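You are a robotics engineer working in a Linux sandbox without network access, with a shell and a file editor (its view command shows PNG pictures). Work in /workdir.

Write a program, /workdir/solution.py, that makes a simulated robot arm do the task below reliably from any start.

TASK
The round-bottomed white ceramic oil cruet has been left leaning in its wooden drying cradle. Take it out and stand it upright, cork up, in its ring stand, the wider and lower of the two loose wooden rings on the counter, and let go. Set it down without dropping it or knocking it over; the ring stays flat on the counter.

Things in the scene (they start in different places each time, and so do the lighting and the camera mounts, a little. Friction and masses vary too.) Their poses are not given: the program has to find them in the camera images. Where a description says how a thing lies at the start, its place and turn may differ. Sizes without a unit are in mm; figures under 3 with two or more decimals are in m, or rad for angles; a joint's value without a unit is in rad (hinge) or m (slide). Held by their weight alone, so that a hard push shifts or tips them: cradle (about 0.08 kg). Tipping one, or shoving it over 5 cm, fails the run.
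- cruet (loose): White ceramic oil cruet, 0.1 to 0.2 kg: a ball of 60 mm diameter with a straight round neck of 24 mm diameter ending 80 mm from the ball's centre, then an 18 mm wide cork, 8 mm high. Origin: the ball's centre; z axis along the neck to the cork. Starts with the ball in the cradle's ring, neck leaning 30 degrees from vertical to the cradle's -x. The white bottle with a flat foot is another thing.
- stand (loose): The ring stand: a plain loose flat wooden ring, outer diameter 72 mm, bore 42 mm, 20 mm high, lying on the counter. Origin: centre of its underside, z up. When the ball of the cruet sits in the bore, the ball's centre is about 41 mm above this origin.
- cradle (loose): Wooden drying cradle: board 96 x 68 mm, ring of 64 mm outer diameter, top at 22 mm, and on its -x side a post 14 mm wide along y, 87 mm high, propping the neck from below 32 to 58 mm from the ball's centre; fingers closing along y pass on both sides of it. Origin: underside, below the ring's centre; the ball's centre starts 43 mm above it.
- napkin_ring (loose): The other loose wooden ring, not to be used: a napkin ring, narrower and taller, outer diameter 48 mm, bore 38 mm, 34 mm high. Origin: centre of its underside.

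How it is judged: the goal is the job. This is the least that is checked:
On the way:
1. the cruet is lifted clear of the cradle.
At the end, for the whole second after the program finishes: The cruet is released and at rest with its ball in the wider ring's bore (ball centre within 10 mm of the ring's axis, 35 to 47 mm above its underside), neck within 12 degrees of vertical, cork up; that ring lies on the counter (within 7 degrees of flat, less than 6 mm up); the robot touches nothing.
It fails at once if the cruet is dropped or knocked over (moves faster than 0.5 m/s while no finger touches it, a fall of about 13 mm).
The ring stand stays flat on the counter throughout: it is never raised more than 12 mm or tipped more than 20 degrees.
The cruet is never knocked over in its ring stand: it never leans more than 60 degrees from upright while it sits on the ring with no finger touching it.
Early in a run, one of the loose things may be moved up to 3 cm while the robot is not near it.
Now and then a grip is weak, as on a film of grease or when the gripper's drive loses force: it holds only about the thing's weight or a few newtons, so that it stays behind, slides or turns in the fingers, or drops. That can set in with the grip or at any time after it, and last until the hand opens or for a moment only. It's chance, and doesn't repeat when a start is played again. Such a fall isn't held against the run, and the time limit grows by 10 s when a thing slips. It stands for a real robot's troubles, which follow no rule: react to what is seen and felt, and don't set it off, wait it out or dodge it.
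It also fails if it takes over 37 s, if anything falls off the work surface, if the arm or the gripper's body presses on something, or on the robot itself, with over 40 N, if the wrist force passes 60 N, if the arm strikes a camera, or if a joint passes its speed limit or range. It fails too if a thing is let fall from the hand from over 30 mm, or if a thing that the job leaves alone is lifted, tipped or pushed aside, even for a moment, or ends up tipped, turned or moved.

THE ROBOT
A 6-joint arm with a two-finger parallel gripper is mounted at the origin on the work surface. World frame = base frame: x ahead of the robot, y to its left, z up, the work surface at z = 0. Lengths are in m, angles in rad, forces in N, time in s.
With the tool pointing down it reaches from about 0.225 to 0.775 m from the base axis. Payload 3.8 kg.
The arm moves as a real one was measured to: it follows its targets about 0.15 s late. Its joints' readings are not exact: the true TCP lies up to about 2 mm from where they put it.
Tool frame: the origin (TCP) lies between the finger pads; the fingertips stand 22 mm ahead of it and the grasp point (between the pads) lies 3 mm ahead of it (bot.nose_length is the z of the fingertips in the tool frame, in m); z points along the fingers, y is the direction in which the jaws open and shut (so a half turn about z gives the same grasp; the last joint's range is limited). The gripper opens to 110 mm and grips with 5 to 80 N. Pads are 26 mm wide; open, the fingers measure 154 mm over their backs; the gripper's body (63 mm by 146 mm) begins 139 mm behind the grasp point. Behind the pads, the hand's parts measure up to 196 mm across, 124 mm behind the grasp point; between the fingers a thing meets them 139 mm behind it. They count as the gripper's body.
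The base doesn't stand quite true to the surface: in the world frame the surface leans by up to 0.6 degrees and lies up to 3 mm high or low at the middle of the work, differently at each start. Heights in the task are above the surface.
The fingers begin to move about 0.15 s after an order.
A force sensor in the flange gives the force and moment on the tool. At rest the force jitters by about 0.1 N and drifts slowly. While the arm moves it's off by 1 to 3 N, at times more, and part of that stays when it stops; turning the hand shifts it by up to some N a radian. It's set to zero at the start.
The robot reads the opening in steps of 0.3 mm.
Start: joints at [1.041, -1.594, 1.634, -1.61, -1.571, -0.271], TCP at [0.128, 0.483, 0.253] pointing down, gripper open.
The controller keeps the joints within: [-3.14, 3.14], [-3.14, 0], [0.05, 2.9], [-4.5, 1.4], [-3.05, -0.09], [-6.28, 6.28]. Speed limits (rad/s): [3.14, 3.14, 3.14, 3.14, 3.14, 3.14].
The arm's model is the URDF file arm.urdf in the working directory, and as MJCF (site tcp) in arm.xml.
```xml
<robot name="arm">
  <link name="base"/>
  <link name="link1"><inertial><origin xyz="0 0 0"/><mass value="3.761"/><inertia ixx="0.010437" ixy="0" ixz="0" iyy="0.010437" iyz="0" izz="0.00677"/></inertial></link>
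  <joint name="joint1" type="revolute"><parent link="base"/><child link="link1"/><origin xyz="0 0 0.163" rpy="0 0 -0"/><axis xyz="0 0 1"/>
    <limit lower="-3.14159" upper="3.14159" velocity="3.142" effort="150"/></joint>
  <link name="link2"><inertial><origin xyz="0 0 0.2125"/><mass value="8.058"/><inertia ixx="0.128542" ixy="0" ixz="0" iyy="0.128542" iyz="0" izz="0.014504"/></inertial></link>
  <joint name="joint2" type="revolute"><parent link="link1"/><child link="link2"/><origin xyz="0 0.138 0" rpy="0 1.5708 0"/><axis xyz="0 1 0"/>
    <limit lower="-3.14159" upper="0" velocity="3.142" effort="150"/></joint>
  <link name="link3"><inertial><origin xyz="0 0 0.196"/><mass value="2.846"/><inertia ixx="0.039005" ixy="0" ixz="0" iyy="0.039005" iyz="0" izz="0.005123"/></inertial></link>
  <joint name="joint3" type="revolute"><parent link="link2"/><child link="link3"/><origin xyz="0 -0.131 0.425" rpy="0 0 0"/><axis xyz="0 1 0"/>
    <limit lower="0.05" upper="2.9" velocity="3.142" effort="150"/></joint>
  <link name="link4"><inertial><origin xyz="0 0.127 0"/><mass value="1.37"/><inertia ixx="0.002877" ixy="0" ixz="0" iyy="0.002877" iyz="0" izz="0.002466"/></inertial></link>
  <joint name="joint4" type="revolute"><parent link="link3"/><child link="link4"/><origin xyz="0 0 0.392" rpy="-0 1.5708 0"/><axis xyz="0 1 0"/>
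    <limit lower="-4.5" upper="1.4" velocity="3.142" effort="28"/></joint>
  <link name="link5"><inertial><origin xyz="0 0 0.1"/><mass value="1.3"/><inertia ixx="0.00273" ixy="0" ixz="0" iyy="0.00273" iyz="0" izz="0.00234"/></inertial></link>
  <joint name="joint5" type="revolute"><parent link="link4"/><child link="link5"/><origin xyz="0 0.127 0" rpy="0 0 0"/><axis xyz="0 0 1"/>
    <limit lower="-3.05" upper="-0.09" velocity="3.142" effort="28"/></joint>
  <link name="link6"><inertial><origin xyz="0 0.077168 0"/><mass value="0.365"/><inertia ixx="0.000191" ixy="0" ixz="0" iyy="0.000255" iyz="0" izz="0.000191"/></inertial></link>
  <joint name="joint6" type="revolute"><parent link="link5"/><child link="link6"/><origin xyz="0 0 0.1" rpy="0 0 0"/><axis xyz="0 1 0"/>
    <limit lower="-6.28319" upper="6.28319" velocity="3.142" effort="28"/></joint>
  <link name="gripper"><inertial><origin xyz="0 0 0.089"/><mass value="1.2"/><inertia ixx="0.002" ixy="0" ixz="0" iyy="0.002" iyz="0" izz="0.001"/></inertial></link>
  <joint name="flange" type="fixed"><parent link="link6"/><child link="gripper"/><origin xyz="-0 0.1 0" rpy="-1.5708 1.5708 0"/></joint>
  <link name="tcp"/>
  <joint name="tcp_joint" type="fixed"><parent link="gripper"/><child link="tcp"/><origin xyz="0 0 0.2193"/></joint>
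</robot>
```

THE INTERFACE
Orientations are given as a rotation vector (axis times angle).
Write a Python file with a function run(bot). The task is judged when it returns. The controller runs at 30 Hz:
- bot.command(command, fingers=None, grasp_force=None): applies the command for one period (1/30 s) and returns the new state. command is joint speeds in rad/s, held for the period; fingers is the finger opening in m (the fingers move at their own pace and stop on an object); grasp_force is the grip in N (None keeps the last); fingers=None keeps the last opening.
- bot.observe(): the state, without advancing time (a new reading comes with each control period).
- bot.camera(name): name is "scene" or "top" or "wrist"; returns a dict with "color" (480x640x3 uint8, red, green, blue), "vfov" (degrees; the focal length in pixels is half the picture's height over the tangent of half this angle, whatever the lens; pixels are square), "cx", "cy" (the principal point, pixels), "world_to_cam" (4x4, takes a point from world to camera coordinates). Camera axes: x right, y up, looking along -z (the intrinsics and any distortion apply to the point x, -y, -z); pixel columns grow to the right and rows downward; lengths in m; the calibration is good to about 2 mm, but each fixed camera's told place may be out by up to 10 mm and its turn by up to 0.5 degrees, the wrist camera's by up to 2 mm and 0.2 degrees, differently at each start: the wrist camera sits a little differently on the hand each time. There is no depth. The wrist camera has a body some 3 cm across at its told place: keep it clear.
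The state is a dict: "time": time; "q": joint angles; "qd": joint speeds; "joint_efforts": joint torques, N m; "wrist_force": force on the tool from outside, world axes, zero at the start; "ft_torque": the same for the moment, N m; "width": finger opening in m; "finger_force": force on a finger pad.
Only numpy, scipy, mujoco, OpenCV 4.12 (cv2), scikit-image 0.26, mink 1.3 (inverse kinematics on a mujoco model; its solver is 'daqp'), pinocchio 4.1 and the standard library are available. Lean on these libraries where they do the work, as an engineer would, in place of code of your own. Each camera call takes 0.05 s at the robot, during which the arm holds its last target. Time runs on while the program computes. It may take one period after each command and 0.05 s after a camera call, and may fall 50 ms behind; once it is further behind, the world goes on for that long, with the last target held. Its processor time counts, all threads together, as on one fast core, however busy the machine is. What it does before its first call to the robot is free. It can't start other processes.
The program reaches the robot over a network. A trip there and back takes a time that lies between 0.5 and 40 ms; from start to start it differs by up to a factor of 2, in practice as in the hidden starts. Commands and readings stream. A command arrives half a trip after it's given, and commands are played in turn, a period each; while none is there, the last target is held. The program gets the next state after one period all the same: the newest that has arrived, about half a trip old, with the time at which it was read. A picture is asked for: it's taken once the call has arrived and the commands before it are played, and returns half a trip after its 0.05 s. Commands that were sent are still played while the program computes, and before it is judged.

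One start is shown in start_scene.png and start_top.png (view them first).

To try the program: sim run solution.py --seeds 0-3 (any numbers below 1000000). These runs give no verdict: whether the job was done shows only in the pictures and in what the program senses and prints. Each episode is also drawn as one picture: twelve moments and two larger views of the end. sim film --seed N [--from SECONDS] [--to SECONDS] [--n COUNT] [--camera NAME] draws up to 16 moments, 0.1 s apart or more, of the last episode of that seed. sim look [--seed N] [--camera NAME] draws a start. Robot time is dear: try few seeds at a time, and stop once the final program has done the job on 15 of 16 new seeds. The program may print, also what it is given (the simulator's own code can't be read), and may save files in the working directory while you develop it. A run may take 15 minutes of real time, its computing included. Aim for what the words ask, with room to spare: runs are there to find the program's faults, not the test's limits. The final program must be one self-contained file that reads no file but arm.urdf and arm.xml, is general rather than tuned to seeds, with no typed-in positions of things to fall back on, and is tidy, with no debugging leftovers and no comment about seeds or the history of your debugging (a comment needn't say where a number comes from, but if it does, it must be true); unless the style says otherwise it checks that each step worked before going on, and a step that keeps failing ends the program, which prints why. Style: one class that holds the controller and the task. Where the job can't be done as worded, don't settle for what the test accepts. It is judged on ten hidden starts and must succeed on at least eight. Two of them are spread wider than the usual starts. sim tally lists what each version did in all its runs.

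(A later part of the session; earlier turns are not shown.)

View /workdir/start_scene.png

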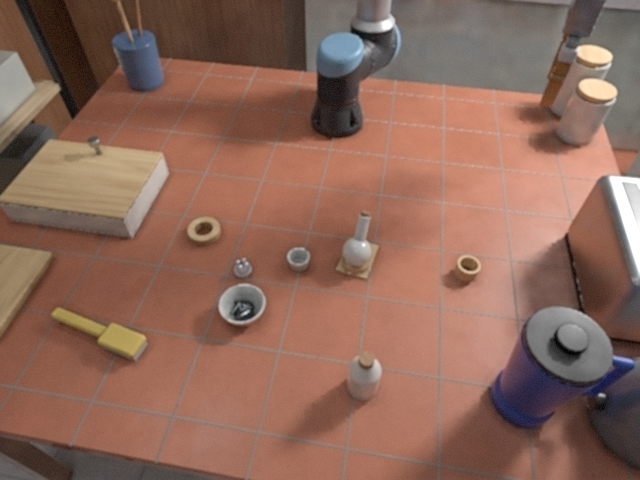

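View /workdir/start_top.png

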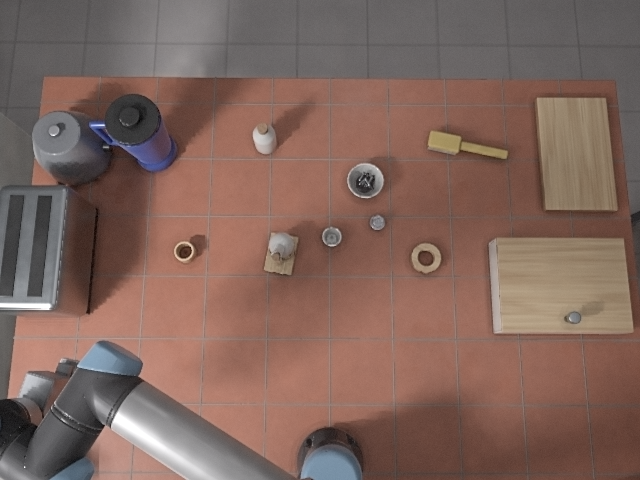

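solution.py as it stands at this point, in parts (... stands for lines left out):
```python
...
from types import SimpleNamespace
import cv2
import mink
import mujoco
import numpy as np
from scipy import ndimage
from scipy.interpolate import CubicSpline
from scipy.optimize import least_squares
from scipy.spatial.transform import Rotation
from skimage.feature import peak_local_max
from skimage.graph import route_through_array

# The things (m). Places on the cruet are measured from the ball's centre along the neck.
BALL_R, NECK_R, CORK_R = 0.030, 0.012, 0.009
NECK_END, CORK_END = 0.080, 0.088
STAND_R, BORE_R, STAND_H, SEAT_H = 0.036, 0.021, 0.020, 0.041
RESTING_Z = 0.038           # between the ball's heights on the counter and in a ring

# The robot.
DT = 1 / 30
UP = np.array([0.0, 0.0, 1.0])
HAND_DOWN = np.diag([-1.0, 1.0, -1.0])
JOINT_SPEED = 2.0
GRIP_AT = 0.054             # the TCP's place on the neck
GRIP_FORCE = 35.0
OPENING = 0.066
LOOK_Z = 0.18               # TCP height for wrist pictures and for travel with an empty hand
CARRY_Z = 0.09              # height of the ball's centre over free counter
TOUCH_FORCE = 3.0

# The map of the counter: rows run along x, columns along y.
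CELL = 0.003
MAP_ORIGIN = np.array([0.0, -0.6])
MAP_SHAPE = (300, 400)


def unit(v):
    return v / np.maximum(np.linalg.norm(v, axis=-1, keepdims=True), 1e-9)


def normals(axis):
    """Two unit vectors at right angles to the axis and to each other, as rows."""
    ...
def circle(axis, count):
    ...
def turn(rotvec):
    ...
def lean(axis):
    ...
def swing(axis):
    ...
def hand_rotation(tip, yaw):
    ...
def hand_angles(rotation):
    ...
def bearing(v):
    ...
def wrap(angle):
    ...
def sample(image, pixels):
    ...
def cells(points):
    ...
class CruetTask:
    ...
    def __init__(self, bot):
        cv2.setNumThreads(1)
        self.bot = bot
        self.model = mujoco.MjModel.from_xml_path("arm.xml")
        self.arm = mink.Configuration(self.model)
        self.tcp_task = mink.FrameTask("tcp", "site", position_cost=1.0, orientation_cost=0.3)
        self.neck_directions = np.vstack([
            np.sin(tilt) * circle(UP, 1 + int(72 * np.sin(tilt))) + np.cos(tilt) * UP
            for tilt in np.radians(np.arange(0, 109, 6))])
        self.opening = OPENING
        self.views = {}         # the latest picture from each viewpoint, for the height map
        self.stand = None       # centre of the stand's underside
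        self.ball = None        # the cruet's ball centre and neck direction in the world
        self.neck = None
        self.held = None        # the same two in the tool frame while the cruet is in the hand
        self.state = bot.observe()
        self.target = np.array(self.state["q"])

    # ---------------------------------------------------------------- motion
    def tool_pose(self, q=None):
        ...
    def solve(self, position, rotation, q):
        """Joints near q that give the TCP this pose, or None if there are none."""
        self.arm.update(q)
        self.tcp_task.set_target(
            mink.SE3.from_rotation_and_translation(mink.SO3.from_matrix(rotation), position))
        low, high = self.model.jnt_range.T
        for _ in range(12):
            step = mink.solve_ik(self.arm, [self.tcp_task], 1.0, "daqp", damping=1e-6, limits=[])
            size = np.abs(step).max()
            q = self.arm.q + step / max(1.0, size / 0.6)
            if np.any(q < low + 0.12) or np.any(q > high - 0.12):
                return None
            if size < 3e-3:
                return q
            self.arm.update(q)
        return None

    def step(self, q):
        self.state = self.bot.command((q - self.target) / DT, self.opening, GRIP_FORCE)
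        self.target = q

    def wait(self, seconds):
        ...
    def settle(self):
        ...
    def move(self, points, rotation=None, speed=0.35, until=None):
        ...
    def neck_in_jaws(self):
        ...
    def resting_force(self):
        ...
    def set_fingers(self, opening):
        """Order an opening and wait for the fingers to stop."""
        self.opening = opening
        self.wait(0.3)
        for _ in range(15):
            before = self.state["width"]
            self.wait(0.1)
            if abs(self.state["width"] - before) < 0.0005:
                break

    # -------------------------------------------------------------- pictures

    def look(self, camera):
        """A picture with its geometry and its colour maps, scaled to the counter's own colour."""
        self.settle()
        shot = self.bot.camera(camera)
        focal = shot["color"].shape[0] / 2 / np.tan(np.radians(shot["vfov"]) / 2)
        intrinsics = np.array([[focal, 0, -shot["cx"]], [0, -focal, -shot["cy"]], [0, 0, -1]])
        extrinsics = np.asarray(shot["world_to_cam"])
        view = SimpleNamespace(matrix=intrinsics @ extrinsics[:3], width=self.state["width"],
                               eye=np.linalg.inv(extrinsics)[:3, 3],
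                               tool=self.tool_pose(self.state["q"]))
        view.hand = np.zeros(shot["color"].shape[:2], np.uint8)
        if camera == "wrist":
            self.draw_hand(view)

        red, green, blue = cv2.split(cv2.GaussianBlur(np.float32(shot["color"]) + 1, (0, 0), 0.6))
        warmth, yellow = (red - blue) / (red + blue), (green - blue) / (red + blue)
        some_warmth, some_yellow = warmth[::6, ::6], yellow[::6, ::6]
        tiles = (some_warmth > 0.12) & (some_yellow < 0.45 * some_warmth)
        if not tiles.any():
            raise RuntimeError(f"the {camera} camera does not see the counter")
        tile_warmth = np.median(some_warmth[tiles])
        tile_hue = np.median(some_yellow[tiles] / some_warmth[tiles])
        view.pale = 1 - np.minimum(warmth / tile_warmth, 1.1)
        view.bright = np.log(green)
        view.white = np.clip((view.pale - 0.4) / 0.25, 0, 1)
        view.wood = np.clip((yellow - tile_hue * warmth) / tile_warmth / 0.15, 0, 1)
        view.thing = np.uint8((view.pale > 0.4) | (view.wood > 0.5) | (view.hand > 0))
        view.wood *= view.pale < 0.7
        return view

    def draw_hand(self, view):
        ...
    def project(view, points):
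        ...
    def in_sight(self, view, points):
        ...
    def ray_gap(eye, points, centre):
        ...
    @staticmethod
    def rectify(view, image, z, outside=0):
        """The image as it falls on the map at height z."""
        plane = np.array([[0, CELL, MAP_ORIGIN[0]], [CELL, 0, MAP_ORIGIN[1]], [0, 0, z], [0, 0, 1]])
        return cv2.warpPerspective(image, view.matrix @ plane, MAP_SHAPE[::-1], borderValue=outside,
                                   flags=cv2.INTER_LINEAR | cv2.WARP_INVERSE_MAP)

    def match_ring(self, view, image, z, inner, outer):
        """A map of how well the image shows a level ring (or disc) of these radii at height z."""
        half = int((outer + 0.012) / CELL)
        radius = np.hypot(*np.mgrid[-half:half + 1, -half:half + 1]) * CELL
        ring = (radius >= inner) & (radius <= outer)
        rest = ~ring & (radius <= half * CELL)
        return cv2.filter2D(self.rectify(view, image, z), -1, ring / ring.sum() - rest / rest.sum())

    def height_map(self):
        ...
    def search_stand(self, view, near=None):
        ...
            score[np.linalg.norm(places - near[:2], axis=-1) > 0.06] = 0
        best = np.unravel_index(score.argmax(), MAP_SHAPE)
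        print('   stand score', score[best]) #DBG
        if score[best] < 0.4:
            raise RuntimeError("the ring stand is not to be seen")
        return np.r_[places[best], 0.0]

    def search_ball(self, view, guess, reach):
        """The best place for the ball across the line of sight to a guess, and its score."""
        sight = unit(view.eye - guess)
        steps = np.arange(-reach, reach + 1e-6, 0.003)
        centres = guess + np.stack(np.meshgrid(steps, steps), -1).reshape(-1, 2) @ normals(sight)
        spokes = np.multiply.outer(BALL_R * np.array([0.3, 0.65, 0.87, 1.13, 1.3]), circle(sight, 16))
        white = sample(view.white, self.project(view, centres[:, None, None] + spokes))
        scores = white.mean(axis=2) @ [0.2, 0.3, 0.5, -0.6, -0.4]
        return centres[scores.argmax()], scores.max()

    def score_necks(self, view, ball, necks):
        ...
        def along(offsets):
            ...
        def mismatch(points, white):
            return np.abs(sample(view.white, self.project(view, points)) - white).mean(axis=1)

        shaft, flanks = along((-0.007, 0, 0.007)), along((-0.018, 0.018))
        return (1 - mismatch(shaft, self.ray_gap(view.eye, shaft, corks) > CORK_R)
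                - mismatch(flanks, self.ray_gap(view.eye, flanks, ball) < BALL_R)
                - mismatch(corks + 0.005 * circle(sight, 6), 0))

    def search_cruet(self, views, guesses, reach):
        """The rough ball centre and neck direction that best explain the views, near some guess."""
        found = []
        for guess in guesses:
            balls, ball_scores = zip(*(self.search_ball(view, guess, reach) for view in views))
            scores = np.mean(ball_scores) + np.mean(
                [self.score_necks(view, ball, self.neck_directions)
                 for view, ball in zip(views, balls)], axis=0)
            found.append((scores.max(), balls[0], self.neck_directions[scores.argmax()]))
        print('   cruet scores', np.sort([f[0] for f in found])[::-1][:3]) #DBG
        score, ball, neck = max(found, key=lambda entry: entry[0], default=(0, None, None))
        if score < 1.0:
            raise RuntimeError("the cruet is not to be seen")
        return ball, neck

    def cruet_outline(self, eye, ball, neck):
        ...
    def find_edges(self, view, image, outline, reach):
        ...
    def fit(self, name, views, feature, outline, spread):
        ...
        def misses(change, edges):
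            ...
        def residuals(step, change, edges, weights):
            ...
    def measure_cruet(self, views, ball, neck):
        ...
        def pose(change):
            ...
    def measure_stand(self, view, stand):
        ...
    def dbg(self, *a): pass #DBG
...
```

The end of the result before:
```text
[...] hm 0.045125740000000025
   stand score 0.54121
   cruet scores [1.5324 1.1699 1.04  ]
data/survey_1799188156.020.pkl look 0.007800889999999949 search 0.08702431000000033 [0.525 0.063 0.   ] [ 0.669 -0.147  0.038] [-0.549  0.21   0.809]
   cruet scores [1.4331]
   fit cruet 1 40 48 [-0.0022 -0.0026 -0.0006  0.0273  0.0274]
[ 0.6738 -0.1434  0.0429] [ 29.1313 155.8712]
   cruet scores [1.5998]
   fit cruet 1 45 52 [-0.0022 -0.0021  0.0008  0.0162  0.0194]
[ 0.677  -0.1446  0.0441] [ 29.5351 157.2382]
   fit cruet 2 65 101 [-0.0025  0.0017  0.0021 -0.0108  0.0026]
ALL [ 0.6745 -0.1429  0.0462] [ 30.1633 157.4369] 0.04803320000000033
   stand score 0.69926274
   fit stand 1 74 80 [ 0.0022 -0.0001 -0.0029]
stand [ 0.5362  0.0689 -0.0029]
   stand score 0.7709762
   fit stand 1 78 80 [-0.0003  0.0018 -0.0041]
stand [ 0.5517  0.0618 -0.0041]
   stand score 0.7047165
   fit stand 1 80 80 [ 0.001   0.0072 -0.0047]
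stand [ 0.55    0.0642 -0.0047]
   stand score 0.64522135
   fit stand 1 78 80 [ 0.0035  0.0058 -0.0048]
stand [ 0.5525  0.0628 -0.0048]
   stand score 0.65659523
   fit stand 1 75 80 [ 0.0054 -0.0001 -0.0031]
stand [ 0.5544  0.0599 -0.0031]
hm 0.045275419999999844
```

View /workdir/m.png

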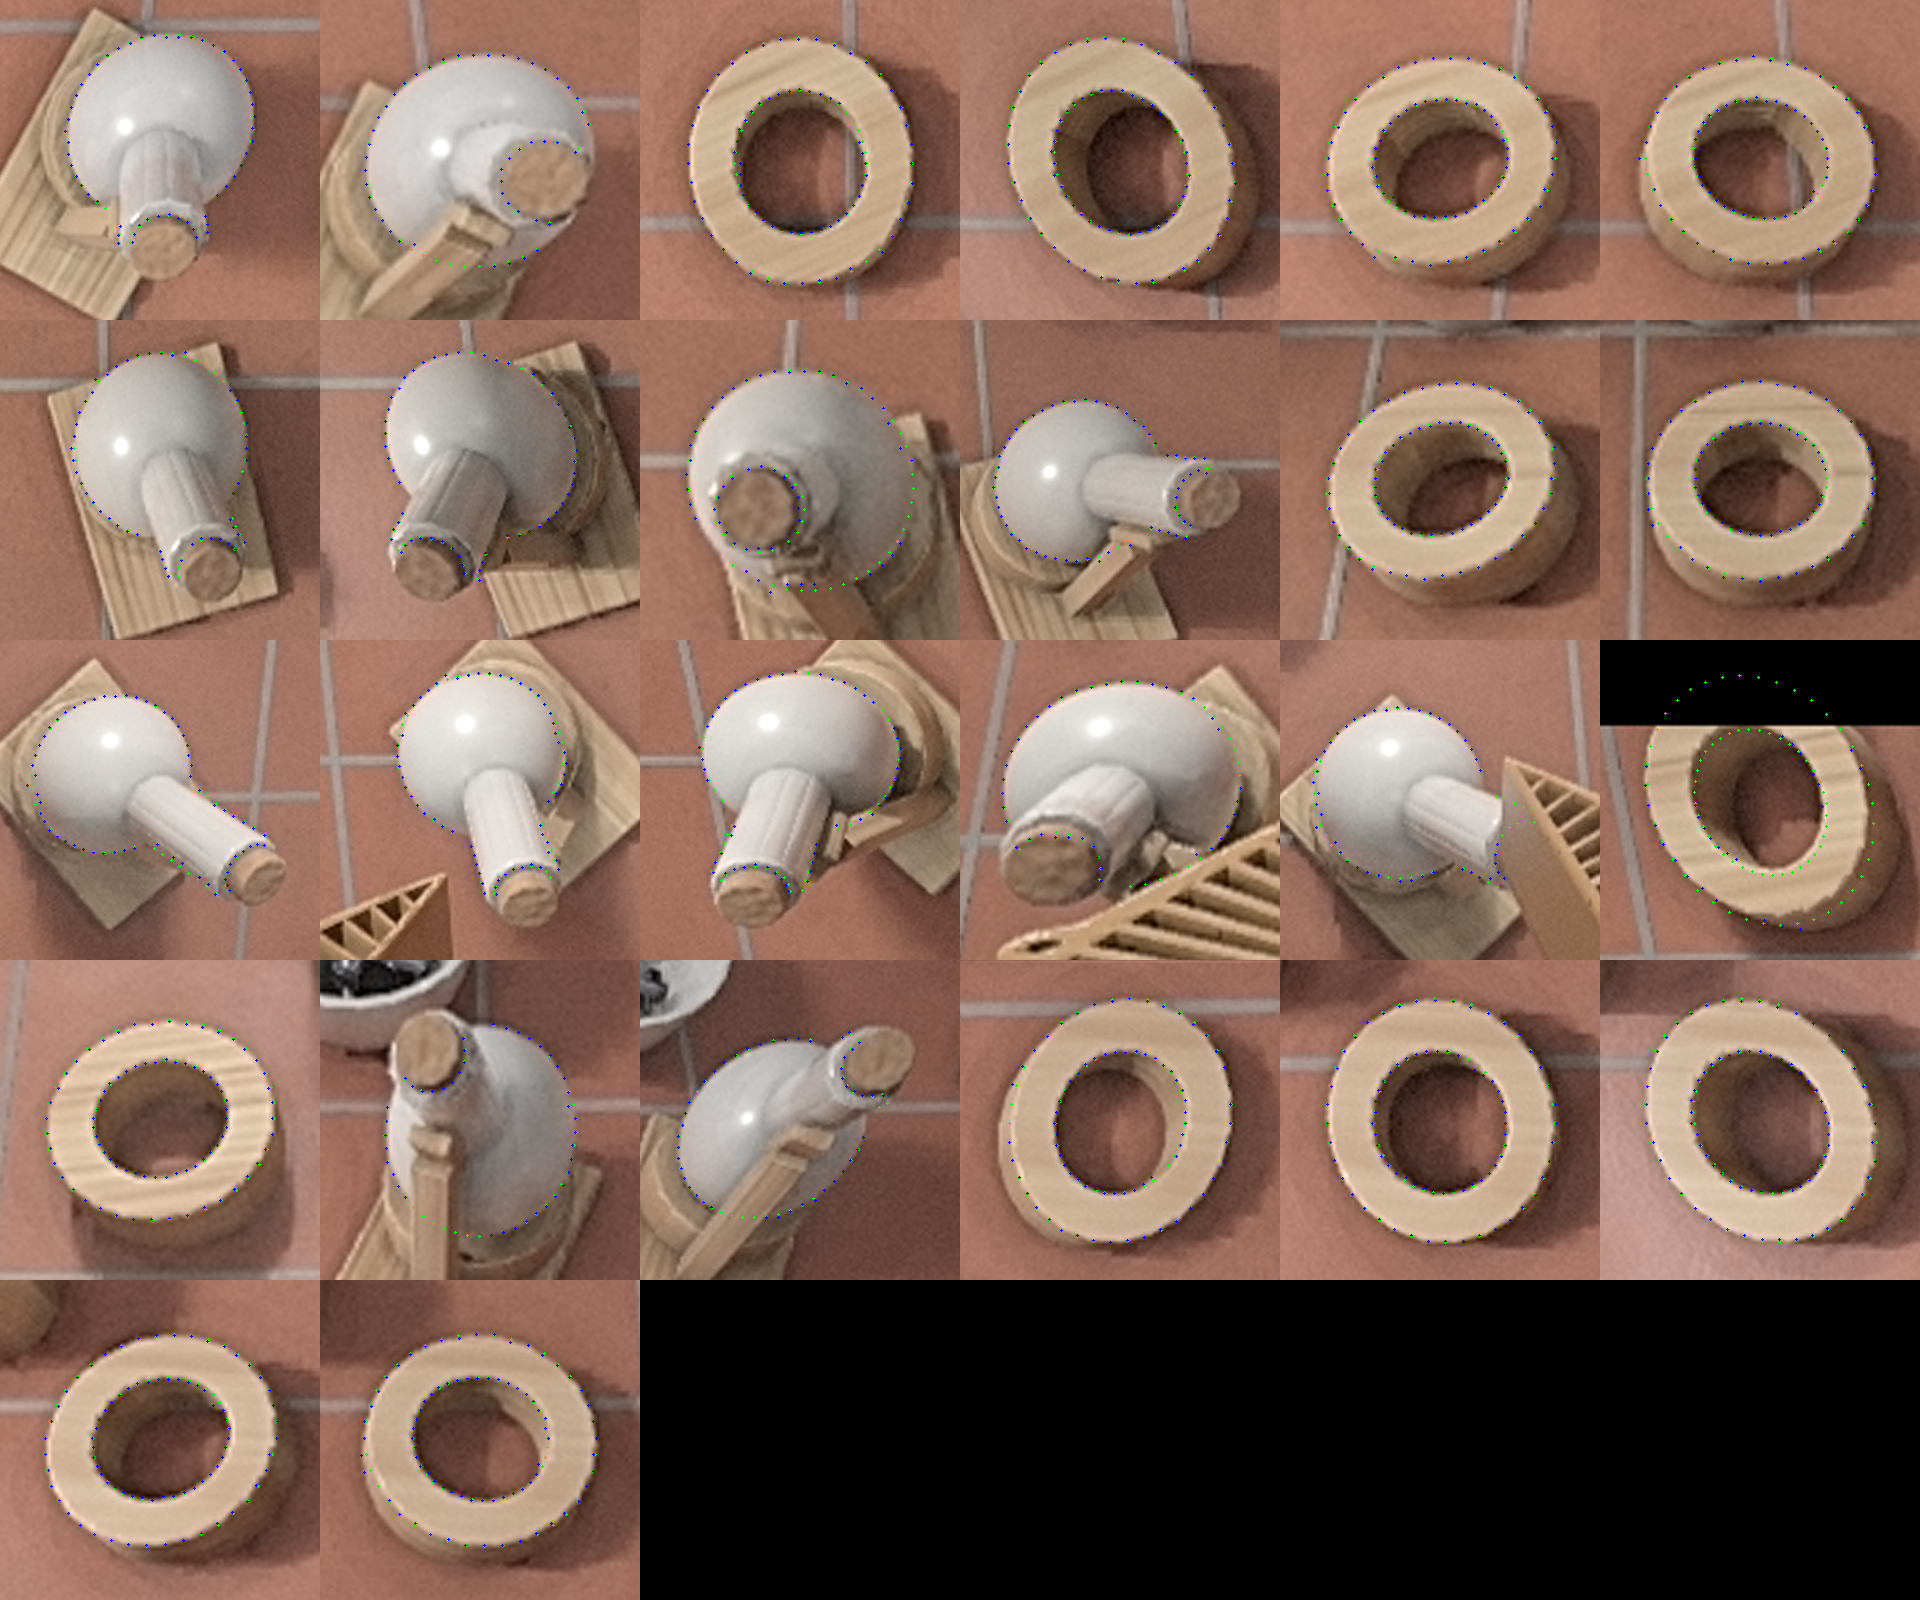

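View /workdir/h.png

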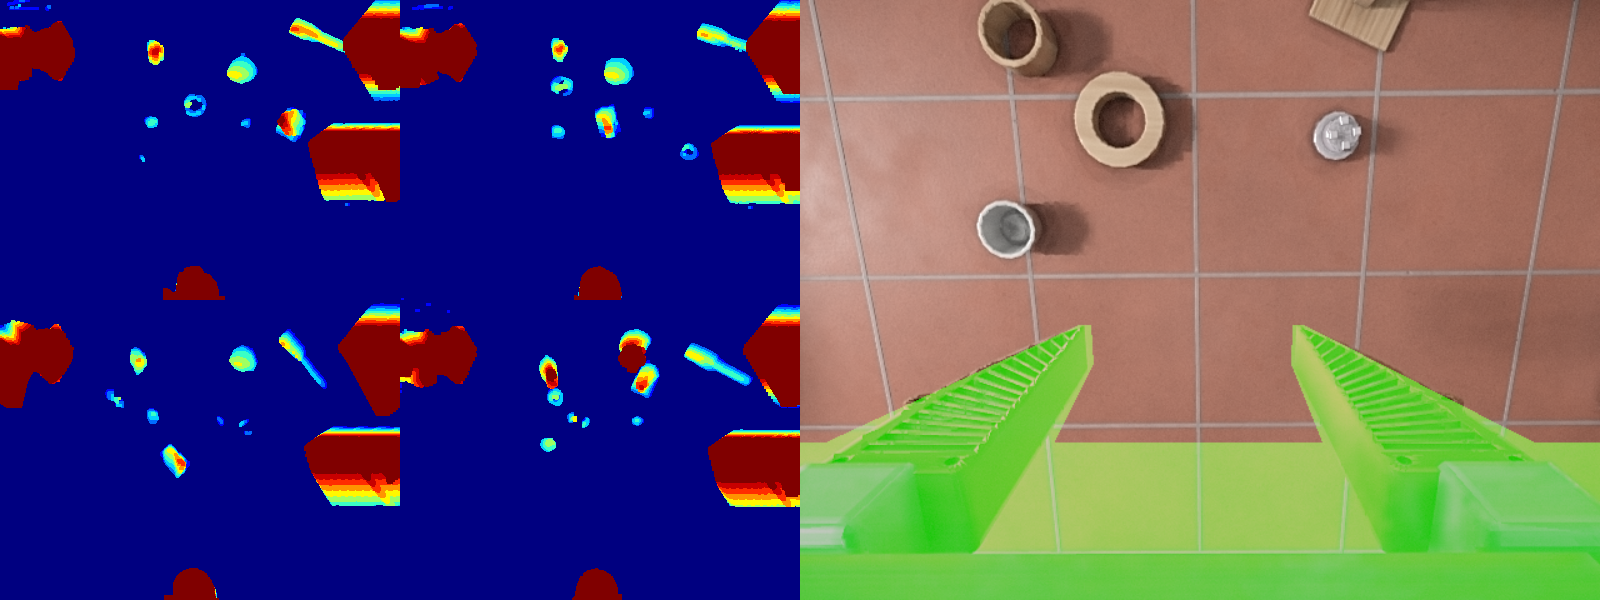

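```bash
cd /workdir; python - <<'E'
s=open('solution.py').read()
def rep(a,b):
    global s
    assert s.count(a)==1,(s.count(a),a)
    s=s.replace(a,b)
def between(a,b,new):
    global s
    i=s.index(a); j=s.index(b,i) if b else len(s); s=s[:i]+new+s[j:]
rep('''        self.views = {}         # the latest picture from each viewpoint, for the height map
''','''        self.views = []         # the pictures that the height map is made from
        self.heights = None
        self.post = None        # points on top of the cradle's post
''')
rep('''        self.target = np.array(self.state["q"])
''','''        self.target = np.array(self.state["q"])
        self.home = self.target.copy()
''')
between("        for _ in range(12):\n            step = mink","    def step(",'''        for _ in range(15):
            step = mink.solve_ik(self.arm, [self.tcp_task], 1.0, "daqp", damping=1e-6, limits=[])
            size = np.abs(step).max()
            q = np.clip(self.arm.q + step / max(1.0, size / 0.5), low + 0.12, high - 0.12)
            if size < 3e-3:
                return q
            self.arm.update(q)
        return None

    def reachable(self, position, rotation):
        """Whether the arm can take this pose with its wrist well clear of its own base."""
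        wrist = position - WRIST_BACK * rotation[:, 2]
        seed = np.r_[bearing(wrist), self.home[1:5], bearing(wrist) - hand_angles(rotation)[1]]
        return np.hypot(*wrist[:2]) > 0.22 and self.solve(position, rotation, seed) is not None

''')
rep("JOINT_SPEED = 2.0\n","""JOINT_SPEED = 2.0
WRIST_BACK = 0.32           # from the TCP back to the wrist
CAMERA_AT = np.array([-0.083, 0.0, -0.2])   # roughly, in the tool frame
BACK_OFF = 0.075            # the straight stretch before a grip and after letting go
""")
rep("        self.target = q\n","        self.target = q\n        self.trace() #DBG\n")
rep('''        view.thing = np.uint8((view.pale > 0.4) | (view.wood > 0.5) | (view.hand > 0))
        view.wood *= view.pale < 0.7
''','''        # Whatever is not counter, less the thin grout lines, padded for the calibration's error.
        square = np.ones((9, 9) if camera == "wrist" else (5, 5), np.uint8)
        things = cv2.morphologyEx(np.uint8(view.pale > 0.4), cv2.MORPH_OPEN, square)
        view.things = cv2.dilate(things | (view.wood > 0.6) | view.hand, np.ones((11, 11), np.uint8))
        view.wood *= view.pale < 0.7
''')
between("    def match_ring","    def search_ball",'''    def match_ring(self, view, image, hidden, z, inner, outer):
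        """A map of how well the image shows a level ring (or disc) of these radii at height z."""
        half = int((outer + 0.012) / CELL)
        radius = np.hypot(*np.mgrid[-half:half + 1, -half:half + 1]) * CELL
        ring = (radius >= inner) & (radius <= outer)
        seen = self.rectify(view, np.float32(~hidden), z)
        values = self.rectify(view, image, z) * seen

        def mean(region, if_unseen):
            kernel = region / region.sum()
            return ((cv2.filter2D(values, -1, kernel) + 0.05 * if_unseen)
                    / (cv2.filter2D(seen, -1, kernel) + 0.05))

        return mean(ring, 0) - mean(~ring & (radius <= half * CELL), 1)

    def map_heights(self):
        """Upper bounds on the other things' heights: space is free where counter is seen behind it."""
        self.heights = np.zeros(MAP_SHAPE, np.float32)
        solid = np.ones(MAP_SHAPE, np.uint8)
        for z in np.arange(0.005, 0.24, 0.015):
            solid = cv2.dilate(solid, np.ones((5, 5), np.uint8))
            for view in self.views:
                solid &= self.rectify(view, view.things, z, outside=1)
            self.heights[solid > 0] = z + 0.01
        spine = self.ball + np.outer(np.linspace(0, 0.06, 4), self.neck)
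        cruet = np.linalg.norm(MAP_PLACES[:, :, None] - spine[:, :2], axis=-1).min(axis=-1) < 0.05
        self.heights[cruet] = 0
        self.heights[cells(self.post)] = POST_H

    # ------------------------------------------------- finding and measuring

    def search_stand(self, view):
        """The stand's rough place: anywhere at first, later close to where it was."""
        hidden = (view.hand > 0) | (view.pale > 0.7)
        score = self.match_ring(view, view.wood, hidden, STAND_H, BORE_R, STAND_R)
        if self.stand is not None:
            score[np.linalg.norm(MAP_PLACES - self.stand[:2], axis=-1) > 0.06] = 0
        best = np.unravel_index(score.argmax(), MAP_SHAPE)
        print('   stand score', score[best], score[np.linalg.norm(MAP_PLACES - MAP_PLACES[best], axis=-1) > 0.025].max()) #DBG
        if score[best] < 0.25:
            raise RuntimeError("the ring stand is not to be seen")
        return np.r_[MAP_PLACES[best], 0.0]

''')
rep("MAP_SHAPE = (300, 400)\n","MAP_SHAPE = (300, 400)\nMAP_PLACES = MAP_ORIGIN + CELL * np.moveaxis(np.indices(MAP_SHAPE), 0, -1)\n")
rep("RESTING_Z = 0.038 ","POST_H = 0.087\nRESTING_Z = 0.038 ")
rep("def search_cruet(self, views, guesses, reach):","def search_cruet(self, views, guesses, reach, necks):")
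rep('''                [self.score_necks(view, ball, self.neck_directions)
                 for view, ball in zip(views, balls)], axis=0)''','''                [self.score_necks(view, ball, necks) for view, ball in zip(views, balls)], axis=0)''')
rep("self.neck_directions[scores.argmax()]","necks[scores.argmax()]")
between("    def fit(",None,'''    def fit(self, name, view, image, outline, spread):
        """The change that fits outline(change) to the image's edges; spread is its likely size."""
        def misses(change, edges):
            pixels = self.project(view, outline(change)[0][edges.index])
            return np.sum((pixels - edges.pixels) * edges.across, axis=1)

        def residuals(step, change, edges, weights):
            return np.r_[weights * misses(change + step, edges), (change + step) / spread]

        change = np.zeros(len(spread))
        for reach in (8, 6, 4, 3, 2):
            edges = self.find_edges(view, image, outline(change), reach)
            weights = 1 / np.hypot(1, misses(change, edges) / (reach / 3))
            change += least_squares(residuals, np.zeros_like(change), max_nfev=2,
                                    args=(change, edges, weights)).x
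        matched = np.sum(np.abs(misses(change, edges)) < 1.5)
        print('   fit', name, matched, edges.sought, change) #DBG
        self.dbg(view, outline(change), edges) #DBG
        if matched < max(12, 0.5 * edges.sought):
            raise RuntimeError(f"the {name}'s outline does not match the picture")
        return change

    def measure_cruet(self, view, ball, neck):
        """Find the exact ball centre and neck direction, from rough ones."""
        def pose(change):
            return ball + change[:3], unit(neck + change[3:] @ normals(neck))

        self.ball, self.neck = pose(self.fit(
            "cruet", view, view.pale, lambda change: self.cruet_outline(view.eye, *pose(change)),
            np.array([0.01, 0.01, 0.01, 0.2, 0.2])))
        print(f"{self.state['time']:.2f} cruet", self.ball, np.degrees([lean(self.neck), bearing(self.neck)])) #DBG

    def measure_stand(self, view):
        """Find the stand's exact place from the two edges of its top face."""
        stand = self.search_stand(view)
        spokes = circle(UP, 40)
        rims = stand + STAND_H * UP + np.vstack([STAND_R * spokes, BORE_R * spokes])
        outward = np.vstack([spokes, -spokes])
        shows = self.ray_gap(view.eye, rims, self.ball) > BALL_R + 0.004
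        self.stand = stand + self.fit(
            "stand", view, view.bright, lambda change: (rims + change, outward, shows),
            np.array([0.01, 0.01, 0.002]))
        print(f"{self.state['time']:.2f} stand", self.stand) #DBG

    def measure_held(self, view):
        """Find how the cruet lies in the hand; returns how far its ball has moved there."""
        position, rotation = view.tool
        ball, neck = self.held
        guesses = position + (ball - np.outer(np.arange(0, 0.05, 0.012), neck)) @ rotation.T
        necks = turn(np.outer(np.radians(np.arange(-60, 61, 3)), rotation[:, 1])) @ rotation @ neck
        self.measure_cruet(view, *self.search_cruet([view], guesses, 0.045, necks))
        self.held = (self.ball - position) @ rotation, self.neck @ rotation
        print('   held', self.held, self.state['width'], self.state['finger_force']) #DBG
        return np.linalg.norm(self.held[0] - ball)

    # -------------------------------------------------------------- planning

    def clash(self, position, rotation):
        """How deep the open hand, its camera and the wrist reach into the height map."""
        sections = [(0.01, 0.012, OPENING / 2 + 0.008), (-0.03, 0.016, OPENING / 2 + 0.018),
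                    (-0.07, 0.02, OPENING / 2 + 0.03), (-0.115, 0.035, 0.1), (-0.16, 0.04, 0.1),
                    (-0.22, 0.05, 0.075), (-0.28, 0.06, 0.06), (-0.36, 0.06, 0.06)]
        points = [(i * x, j * y, z) for z, x, y in sections
                  for i in (-1, 0, 1) for j in (-1, -0.5, 0, 0.5, 1)]
        points = position + np.vstack([points, CAMERA_AT + 0.025 * circle(UP, 6)]) @ rotation.T
        return max(0.0, np.max(self.heights[cells(points)] - points[:, 2]))

    def pose_cost(self, position, rotation):
        """What it costs to come to this pose along the fingers: clashes first, then a tipped hand."""
        clash = sum(self.clash(position - back * rotation[:, 2], rotation) for back in (0, BACK_OFF))
        return 40 * clash + lean(-rotation[:, 2]) ** 4

    def can_enter(self, position, rotation):
        return (self.reachable(position, rotation)
                and self.reachable(position - BACK_OFF * rotation[:, 2] + 0.05 * UP, rotation))

    def plan_placing(self, rotation, held):
        """The cost and hand rotation of the best way to stand a held cruet in the ring, or None."""
        upright = turn(-swing(rotation @ held[1])) @ rotation
        options = []
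        for yaw in np.radians(np.arange(-180, 180, 20)):
            turned = turn(yaw * UP) @ upright
            position = self.stand + SEAT_H * UP - turned @ held[0]
            options.append((self.pose_cost(position, turned) + 0.2 * abs(yaw), position, turned))
        for cost, position, turned in sorted(options, key=lambda option: option[0]):
            if self.can_enter(position, turned):
                return cost, turned
        return None

    def grip_pose(self, tilt, flip):
        """The TCP pose on the neck with level jaws and the hand tipped toward the cork."""
        rotation = hand_rotation(unit(swing(self.neck)) * tilt, bearing(-self.neck) + flip)
        position = self.ball + GRIP_AT * self.neck
        lowest = self.bot.nose_length * np.cos(tilt) + 0.009 * np.sin(tilt)
        position[2] = max(position[2], self.ball[2] - BALL_R + lowest + 0.005)
        return position, rotation

    def plan_grip(self):
        """The tilt and flip of the best grip that also lets the cruet be stood upright."""
        leaning = lean(self.neck)
        tilts = np.linspace(0, leaning, 3) if leaning < np.radians(45) else np.radians([20, 35, 50])
        yaw = hand_angles(self.tool_pose()[1])[1]
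        options = []
        for tilt in tilts:
            for flip in (0, np.pi):
                position, rotation = self.grip_pose(tilt, flip)
                held = (self.ball - position) @ rotation, self.neck @ rotation
                cost = (self.pose_cost(position, rotation) + 0.5 * (leaning - tilt)
                        + 0.2 * abs(wrap(hand_angles(rotation)[1] - yaw)))
                options.append((cost, tilt, flip, position, rotation, held))
        best_cost, best = np.inf, None
        for cost, tilt, flip, position, rotation, held in sorted(options, key=lambda o: o[0]):
            if cost < best_cost and self.can_enter(position, rotation):
                placing = self.plan_placing(rotation, held)
                if placing is not None and cost + placing[0] < best_cost:
                    best_cost, best = cost + placing[0], (tilt, flip)
        if best is None:
            raise RuntimeError("the cruet lies where no grip can stand it upright")
        print('   grip', best_cost, np.degrees(best)) #DBG
        return best

    def plan_route(self, start, goal, lowest):
        """Points for the ball: around the other things where there is room, else over them."""
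        floor = cv2.dilate(self.heights, cv2.getStructuringElement(cv2.MORPH_ELLIPSE, (29, 29)))
        gap = ndimage.distance_transform_edt(self.heights == 0) * CELL
        costs = 1 + 40 * floor + 60 * np.maximum(0.09 - gap, 0)
        costs[np.linalg.norm(MAP_PLACES, axis=-1) < 0.33] += 20
        route, _ = route_through_array(costs, cells(start), cells(goal))
        flat = np.vstack([start[:2], MAP_ORIGIN + CELL * np.array(route), goal[:2]])
        line = np.linspace(flat[0], flat[-1], len(flat))
        flat = line + ndimage.gaussian_filter1d(flat - line, 5, axis=0, mode="constant")
        needed = np.maximum(lowest, floor[cells(flat)] + BALL_R + 0.015)
        index = np.arange(len(flat))
        z = np.max(needed - CELL * np.abs(index[:, None] - index), axis=1)
        self.dbg_route(flat, z) #DBG
        return np.column_stack([flat, z])

    # ------------------------------------------------------------- the task

    def survey(self):
        """Find the cruet, and the stand if it is not known, roughly in the fixed cameras."""
        top, scene = self.look("top"), self.look("scene")
        discs = self.match_ring(top, top.white, top.hand > 0, RESTING_Z, 0, BALL_R)
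        peaks = peak_local_max(discs, min_distance=10, threshold_abs=0.25, num_peaks=8)
        guesses = [np.r_[MAP_PLACES[tuple(peak)], RESTING_Z] for peak in peaks]
        self.ball, self.neck = self.search_cruet([top, scene], guesses, 0.033, self.neck_directions)
        if self.stand is None:
            self.stand = self.search_stand(top)

    def look_down_on(self, point, yaw):
        """Bring the wrist camera over a point; returns its picture and the scene camera's."""
        rotation = hand_rotation(np.zeros(3), yaw)
        self.move(np.r_[(point - 0.7 * rotation @ CAMERA_AT)[:2], LOOK_Z], rotation)
        wrist, scene, top = (self.look(camera) for camera in ("wrist", "scene", "top"))
        self.views += [wrist, scene, top]
        return wrist, scene

    def find_things(self):
        """Measure the stand (the first time) and the cruet, and map what is around them."""
        self.views = []
        if self.post is None:
            self.stand = None
        self.survey()
        if self.post is None:
            self.measure_stand(self.look_down_on(self.stand, bearing(self.stand))[0])
        views = self.look_down_on(self.ball, bearing(self.ball))
        guess = np.r_[self.ball[:2], RESTING_Z]
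        self.measure_cruet(views[0], *self.search_cruet(views, [guess], 0.054, self.neck_directions))
        if self.post is None:
            self.post = self.ball[:2] + np.outer(np.arange(0.032, 0.055, CELL), unit(self.neck[:2]))
        self.map_heights()

    def pick(self):
        """Grip the neck and lift the cruet clear."""
        grip = self.plan_grip()
        position, rotation = self.grip_pose(*grip)
        self.move(position - BACK_OFF * rotation[:, 2], rotation)
        view = self.look("wrist")
        necks = self.neck_directions[self.neck_directions @ self.neck > 0.8]
        self.measure_cruet(view, *self.search_cruet([view], [self.ball], 0.036, necks))

        position, rotation = self.grip_pose(*grip)
        self.move(position - (BACK_OFF - 0.01) * rotation[:, 2], rotation)
        offset = self.resting_force()
        if self.move(position, speed=0.08,
                     until=lambda: np.linalg.norm(self.state["wrist_force"] - offset) > 10):
            raise RuntimeError("the fingers met something on their way to the neck")
        self.set_fingers(0.0)
        if not self.neck_in_jaws():
            raise RuntimeError("the fingers did not close on the neck")
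        self.held = (self.ball - position) @ rotation, self.neck @ rotation

        # The post overhangs the ball, so the way out of the cradle slants away from it.
        seat = self.ball
        clear = seat + np.r_[-0.016 * unit(self.neck[:2]), 0.028]
        self.move(clear, speed=0.035)
        if self.measure_held(self.look("wrist")) > 0.009:
            self.lower(seat)
            raise RuntimeError("the cruet slid in the fingers as it was lifted")

    def carry(self):
        """Bring the cruet upright over the stand."""
        position, rotation = self.tool_pose()
        placing = self.plan_placing(rotation, self.held)
        if placing is None:
            raise RuntimeError("the stand cannot be reached with this grip")
        # A cruet that lay on its side needs room for its neck to swing up.
        height = CARRY_Z + (0.06 if lean(rotation @ self.held[1]) > np.radians(45) else 0)
        # Stopping short leaves the stand in the wrist camera's sight, past the ball.
        short = 0.04 * unit((placing[1] @ (CAMERA_AT - self.held[0]))[:2])
        route = self.plan_route(position + rotation @ self.held[0], self.stand[:2] - short, height)
        self.move(route[0])
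        self.move(route, placing[1], speed=0.2)
        view = self.look("wrist")
        self.measure_held(view)
        self.measure_stand(view)
        self.move([np.r_[self.stand[:2], max(self.ball[2], SEAT_H + 0.025)],
                   self.stand + (SEAT_H + 0.018) * UP], self.uprighted())

    def uprighted(self):
        """The nearest hand rotation that has the held cruet's neck vertical."""
        rotation = self.tool_pose()[1]
        return turn(-swing(rotation @ self.held[1])) @ rotation

    def lower(self, seat, rotation=None):
        """Lower the ball into a seat until that is felt; returns whether it was."""
        self.move(seat + 0.01 * UP, rotation)
        offset = self.resting_force()
        touched = self.move(seat - 0.012 * UP, speed=0.009,
                            until=lambda: self.state["wrist_force"][2] - offset[2] > TOUCH_FORCE)
        if touched:
            # The arm lags its target: take the target back to where the touch was felt.
            self.step(np.array(self.state["q"]))
        p, r = self.tool_pose(); print(f"{self.state['time']:.2f} touched", touched, p + r @ self.held[0] - seat) #DBG
        return touched

    def place(self):
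        """Seat the cruet in the stand, let go and see how it stands."""
        self.measure_held(self.look("wrist"))
        touched = self.lower(self.stand + SEAT_H * UP, self.uprighted())
        pushed_back = self.measure_held(self.look("wrist")) > 0.004
        if not ((touched or pushed_back) and self.standing()):
            raise RuntimeError("the cruet has not come to sit upright in the stand")
        self.let_go()
        self.measure_cruet(self.look("wrist"), self.ball, self.neck)
        if not self.standing():
            raise RuntimeError("the cruet did not stay upright in the stand")

    def let_go(self):
        self.held = None
        self.set_fingers(OPENING)
        position, rotation = self.tool_pose()
        self.move(position - BACK_OFF * rotation[:, 2], speed=0.1)

    def standing(self):
        offset = self.ball - self.stand - SEAT_H * UP
        return np.hypot(*offset[:2]) < 0.008 and abs(offset[2]) < 0.01 and lean(self.neck) < np.radians(7)

    def withdraw(self):
        """Free the hand and take it out of the fixed cameras' way."""
        if self.opening < OPENING or self.tool_pose()[0][2] < 0.12:
            self.let_go()
        position, rotation = self.tool_pose()
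        self.move(np.r_[position[:2], LOOK_Z], hand_rotation(np.zeros(3), hand_angles(rotation)[1]))
        aside = bearing(position) + (0.9 if bearing(position) > -0.1 else -0.7)
        self.move([0.32 * np.cos(aside), 0.32 * np.sin(aside), 0.25], hand_rotation(np.zeros(3), aside))

    def run(self):
        for attempt in range(5):
            try:
                if self.held is None or not self.neck_in_jaws():
                    if attempt > 0:
                        self.withdraw()
                    self.find_things()
                    if self.standing():
                        break
                    self.pick()
                self.carry()
                self.place()
                break
            except RuntimeError as trouble:
                print(f"{self.state['time']:.1f} s: {trouble}")
        else:
            print("Giving up: the steps above keep failing.")
            return
        print(f"{self.state['time']:.1f} s: the cruet stands in its ring, "
              f"{np.degrees(lean(self.neck)):.1f} degrees from upright.")


def run(bot):
    CruetTask(bot).run()
''')
open('src.py','w').write(s)
E
cat > hooks.py <<'E'

import pickle, time
np.set_printoptions(precision=4, suppress=True, linewidth=200)
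class Dev(CruetTask):
    tiles=[]; log=[]; shots=[]
    def look(s,c):
        v=super().look(c); v.img=s.bot.last['color']; s.shots.append((c,s.bot.last,dict(s.state))); return v
    def trace(s): s.log.append(np.r_[s.state['time'],s.state['width'],s.state['finger_force'],s.state['wrist_force'],s.state['ft_torque'],s.state['q'],s.held is not None])
    def dbg(s,v,o,e): s.tiles.append((v.img,s.project(v,o[0]),o[2],e.pixels,s.state['time']))
    def dbg_route(s,f,z): print('   route',len(f)*CELL,z[[0,-1]],z.max()); s.tiles.append((s.heights.copy(),cells(f)))
#EXTRA
class Bot:
    def __init__(s,b): s.b=b; s.command=b.command; s.observe=b.observe; s.nose_length=b.nose_length
    def camera(s,n): s.last=s.b.camera(n); return s.last
def run(bot):
    t=Dev(Bot(bot)); name=f'data/run_{time.time()%1e5:.3f}.pkl'; print(name)
    try: t.run()
    finally: pickle.dump((t.tiles,t.log,t.shots),open(name,'wb'))
E
cat > build.sh <<'E'
grep -v '#DBG' src.py > solution.py; cat src.py hooks.py > dev.py
E
cat > show.py <<'E'
import pickle,sys,cv2,numpy as np
T=[]
for f in sys.argv[1:]:
  for t in pickle.load(open(f,'rb'))[0]:
    if len(t)==2:
        im=cv2.applyColorMap(np.uint8(np.clip(t[0]/.15,0,1)*255),cv2.COLORMAP_JET); im[t[1]]=255; T.append(cv2.resize(im[::-1,::-1,::-1][:,50:350],(240,240))); continue
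    img,px,sh,e,tm=t; c=(px.min(0)+px.max(0))/2; k=120/(np.ptp(px,axis=0).max()/2+20)
    im=cv2.warpAffine(img,np.array([[k,0,120-k*c[0]],[0,k,120-k*c[1]]]),(240,240),flags=cv2.INTER_CUBIC)
    for p in px[sh]: cv2.circle(im,tuple(np.int32((p-c)*k+120.5)),1,(0,255,0),-1)
    for p in e: cv2.circle(im,tuple(np.int32((p-c)*k+120.5)),1,(0,0,255),-1)
    cv2.putText(im,f'{tm:.1f}',(2,14),0,.5,(255,255,0)); T.append(im)
  while len(T)%10: T.append(T[0]*0)
cv2.imwrite('m.png',np.vstack([np.hstack(T[i:i+5]) for i in range(0,len(T),5)])[...,::-1])
E
sh build.sh; sim run dev.py --seeds 1-2; python show.py data/run_*
```

View /workdir/m.png

```text
seed 1: ran (18.15 s, 0.21 s of it while the program computed)
  peaks (forces smoothed over 0.04 s; joint_speed as a share of its limit): {'wrist_N': 5.71, 'joint_speed': 0.52}
  printed:
    data/run_88737.758.pkl
       cruet scores [1.6421 1.1617 1.1568]
       stand score 0.497 0.31620574
       stand score 0.64695585 0.048454866
       fit stand 69 80 [ 0.0001 -0.0004 -0.0042]
    1.88 stand [ 0.5941  0.2516 -0.0042]
       cruet scores [1.7369]
       fit cruet 45 64 [-0.0004  0.0006  0.0102  0.0133 -0.0546]
    3.27 cruet [0.4346 0.0816 0.0477] [  37.4067 -137.4893]
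       grip 0.6803108582747721 [18.7034  0.    ]
       cruet scores [1.8152]
       fit cruet 45 55 [-0.0002  0.0013 -0.0013 -0.0592 -0.0025]
    4.81 cruet [0.4314 0.0769 0.0456] [  27.3496 -169.227 ]
       cruet scores [1.7512 1.7407 1.6793]
       fit cruet 42 49 [-0.004  -0.0008  0.0104  0.0846  0.0138]
    8.67 cruet [0.4514 0.0831 0.0732] [  28.4291 -168.9375]
       held (array([-0.0128,  0.0023,  0.055 ]), array([ 0.1693, -0.0023, -0.9856])) 0.02142 34.950396198291855
       route 0.23700000000000002 [0.09 0.09] 0.09000000357627869
       cruet scores [1.7043 1.6799 1.6463]
       fit cruet 45 49 [ 0.0065 -0.0001  0.0147  0.0584  0.0135]
    11.33 cruet [0.551  0.2494 0.0841] [   2.5651 -172.1472]
       held (array([-0.012 ,  0.0026,  0.0609]), array([ 0.2133,  0.    , -0.977 ])) 0.02142 34.95066214396502
       stand score 0.61619157 0.07449013
       fit stand 71 80 [-0.0004 -0.0003 -0.0031]
    11.33 stand [ 0.6176  0.2427 -0.0031]
       cruet scores [1.677  1.6384 1.583 ]
       fit cruet 42 49 [0.0003 0.     0.0126 0.105  0.0192]
    12.69 cruet [0.6177 0.2427 0.0567] [  0.1191 -11.4685]
       held (array([-0.0122,  0.0026,  0.0603]), array([ 0.2117, -0.0008, -0.9773])) 0.02142 34.95053741256925
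    14.86 touched True [-0.0001 -0.0001 -0.0008]
       cruet scores [1.6909 1.5954 1.577 ]
       fit cruet 41 49 [ 0.0078 -0.0001  0.0206  0.0592  0.0094]
    15.03 cruet [0.617  0.2427 0.0373] [ 0.4644 -1.5676]
       held (array([-0.0117,  0.0027,  0.06  ]), array([ 0.2044, -0.0027, -0.9789])) 0.02142 34.95132932632259
       fit cruet 50 55 [ 0.0003 -0.0003  0.0017  0.0111 -0.008 ]
    16.79 cruet [0.6173 0.2424 0.039 ] [  1.196  -23.1206]
    16.8 s: the cruet stands in its ring, 1.2 degrees from upright.
seed 2: ran (30.84 s, 0.33 s of it while the program computed)
  peaks (forces smoothed over 0.04 s; joint_speed as a share of its limit): {'wrist_N': 20.9, 'joint_speed': 0.57}
  printed:
    data/run_88737.759.pkl
       cruet scores [1.674  1.1139 0.9755]
       stand score 0.47046816 0.29831922
       stand score 0.73345757 0.06245546
       fit stand 71 80 [ 0.0005  0.0008 -0.004 ]
    2.33 stand [ 0.5855  0.0158 -0.004 ]
       cruet scores [1.8182]
       fit cruet 55 64 [ 0.0007 -0.0033 -0.0001  0.0077  0.0679]
    3.74 cruet [ 0.5318 -0.2914  0.0391] [ 31.1241 152.6342]
       grip 1.245722836721138 [31.1241  0.    ]
       cruet scores [1.5798]
       fit cruet 33 55 [-0.0029 -0.0005 -0.0013  0.0247 -0.0565]
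    5.22 cruet [ 0.5318 -0.2919  0.0386] [  29.9633 -152.939 ]
    7.7 s: the fingers met something on their way to the neck
       cruet scores [1.5393 1.1164 0.9819]
       cruet scores [1.8452]
       fit cruet 59 63 [ 0.0009  0.0011  0.0024 -0.0538 -0.0406]
    13.07 cruet [ 0.5379 -0.296   0.0414] [ 30.4225 137.618 ]
       grip 7.8467569421383265 [0. 0.]
       cruet scores [1.8451]
       fit cruet 56 63 [ 0.0003 -0.0025 -0.002  -0.0587  0.1209]
    14.22 cruet [ 0.5382 -0.2955  0.0397] [ 30.9497 136.9987]
       cruet scores [1.8249 1.7396 1.7293]
       fit cruet 48 65 [ 0.001  -0.0028 -0.0009 -0.0814  0.0618]
    17.49 cruet [ 0.5508 -0.3061  0.067 ] [ 30.7413 138.1525]
       held (array([-0.0284,  0.0009,  0.0468]), array([ 0.5113, -0.0103, -0.8593])) 0.02142 34.91968363916385
       route 0.42 [0.285 0.12 ] 0.2849999666213989
       cruet scores [1.6067 1.5039 1.4593]
       fit cruet 25 50 [ 0.0056 -0.0027  0.0049  0.0625  0.0951]
    22.48 cruet [0.54   0.0225 0.1189] [63.4047  3.095 ]
       held (array([-0.028 ,  0.001 ,  0.0481]), array([-0.5349,  0.0879, -0.8403])) 0.02142 34.91231385341962
       stand score 0.7004406 0.09625888
       fit stand 76 80 [-0.0028  0.0016 -0.0028]
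    22.48 stand [ 0.5852  0.0166 -0.0028]
       cruet scores [1.6553 1.5888 1.5832]
       fit cruet 30 52 [-0.0086 -0.0028  0.0208  0.0422  0.0502]
    25.04 cruet [0.5849 0.0166 0.0559] [  2.9235 100.4176]
       held (array([-0.0279,  0.001 ,  0.0482]), array([-0.5233,  0.1379, -0.8409])) 0.02142 34.92582133207179
    27.41 touched True [ 0.0003 -0.0001 -0.0018]
       cruet scores [1.7449 1.7063 1.68  ]
       fit cruet 28 51 [-0.0029 -0.0031  0.0116  0.0097  0.0614]
    27.68 cruet [0.5854 0.0162 0.0373] [  4.325  124.8174]
       held (array([-0.0283,  0.0009,  0.0473]), array([-0.4815,  0.1985, -0.8537])) 0.02142 34.916717575033545
       fit cruet 32 55 [ 0.0003 -0.0004 -0.0002 -0.0066 -0.0116]
    29.48 cruet [0.5857 0.0159 0.0372] [  4.0569 134.6179]
    29.5 s: the cruet stands in its ring, 4.1 degrees from upright.
seed 1 drawn, picture: /workdir/pics/film_7_1.png
seed 2 drawn, picture: /workdir/pics/film_7_2.png
2 run
```

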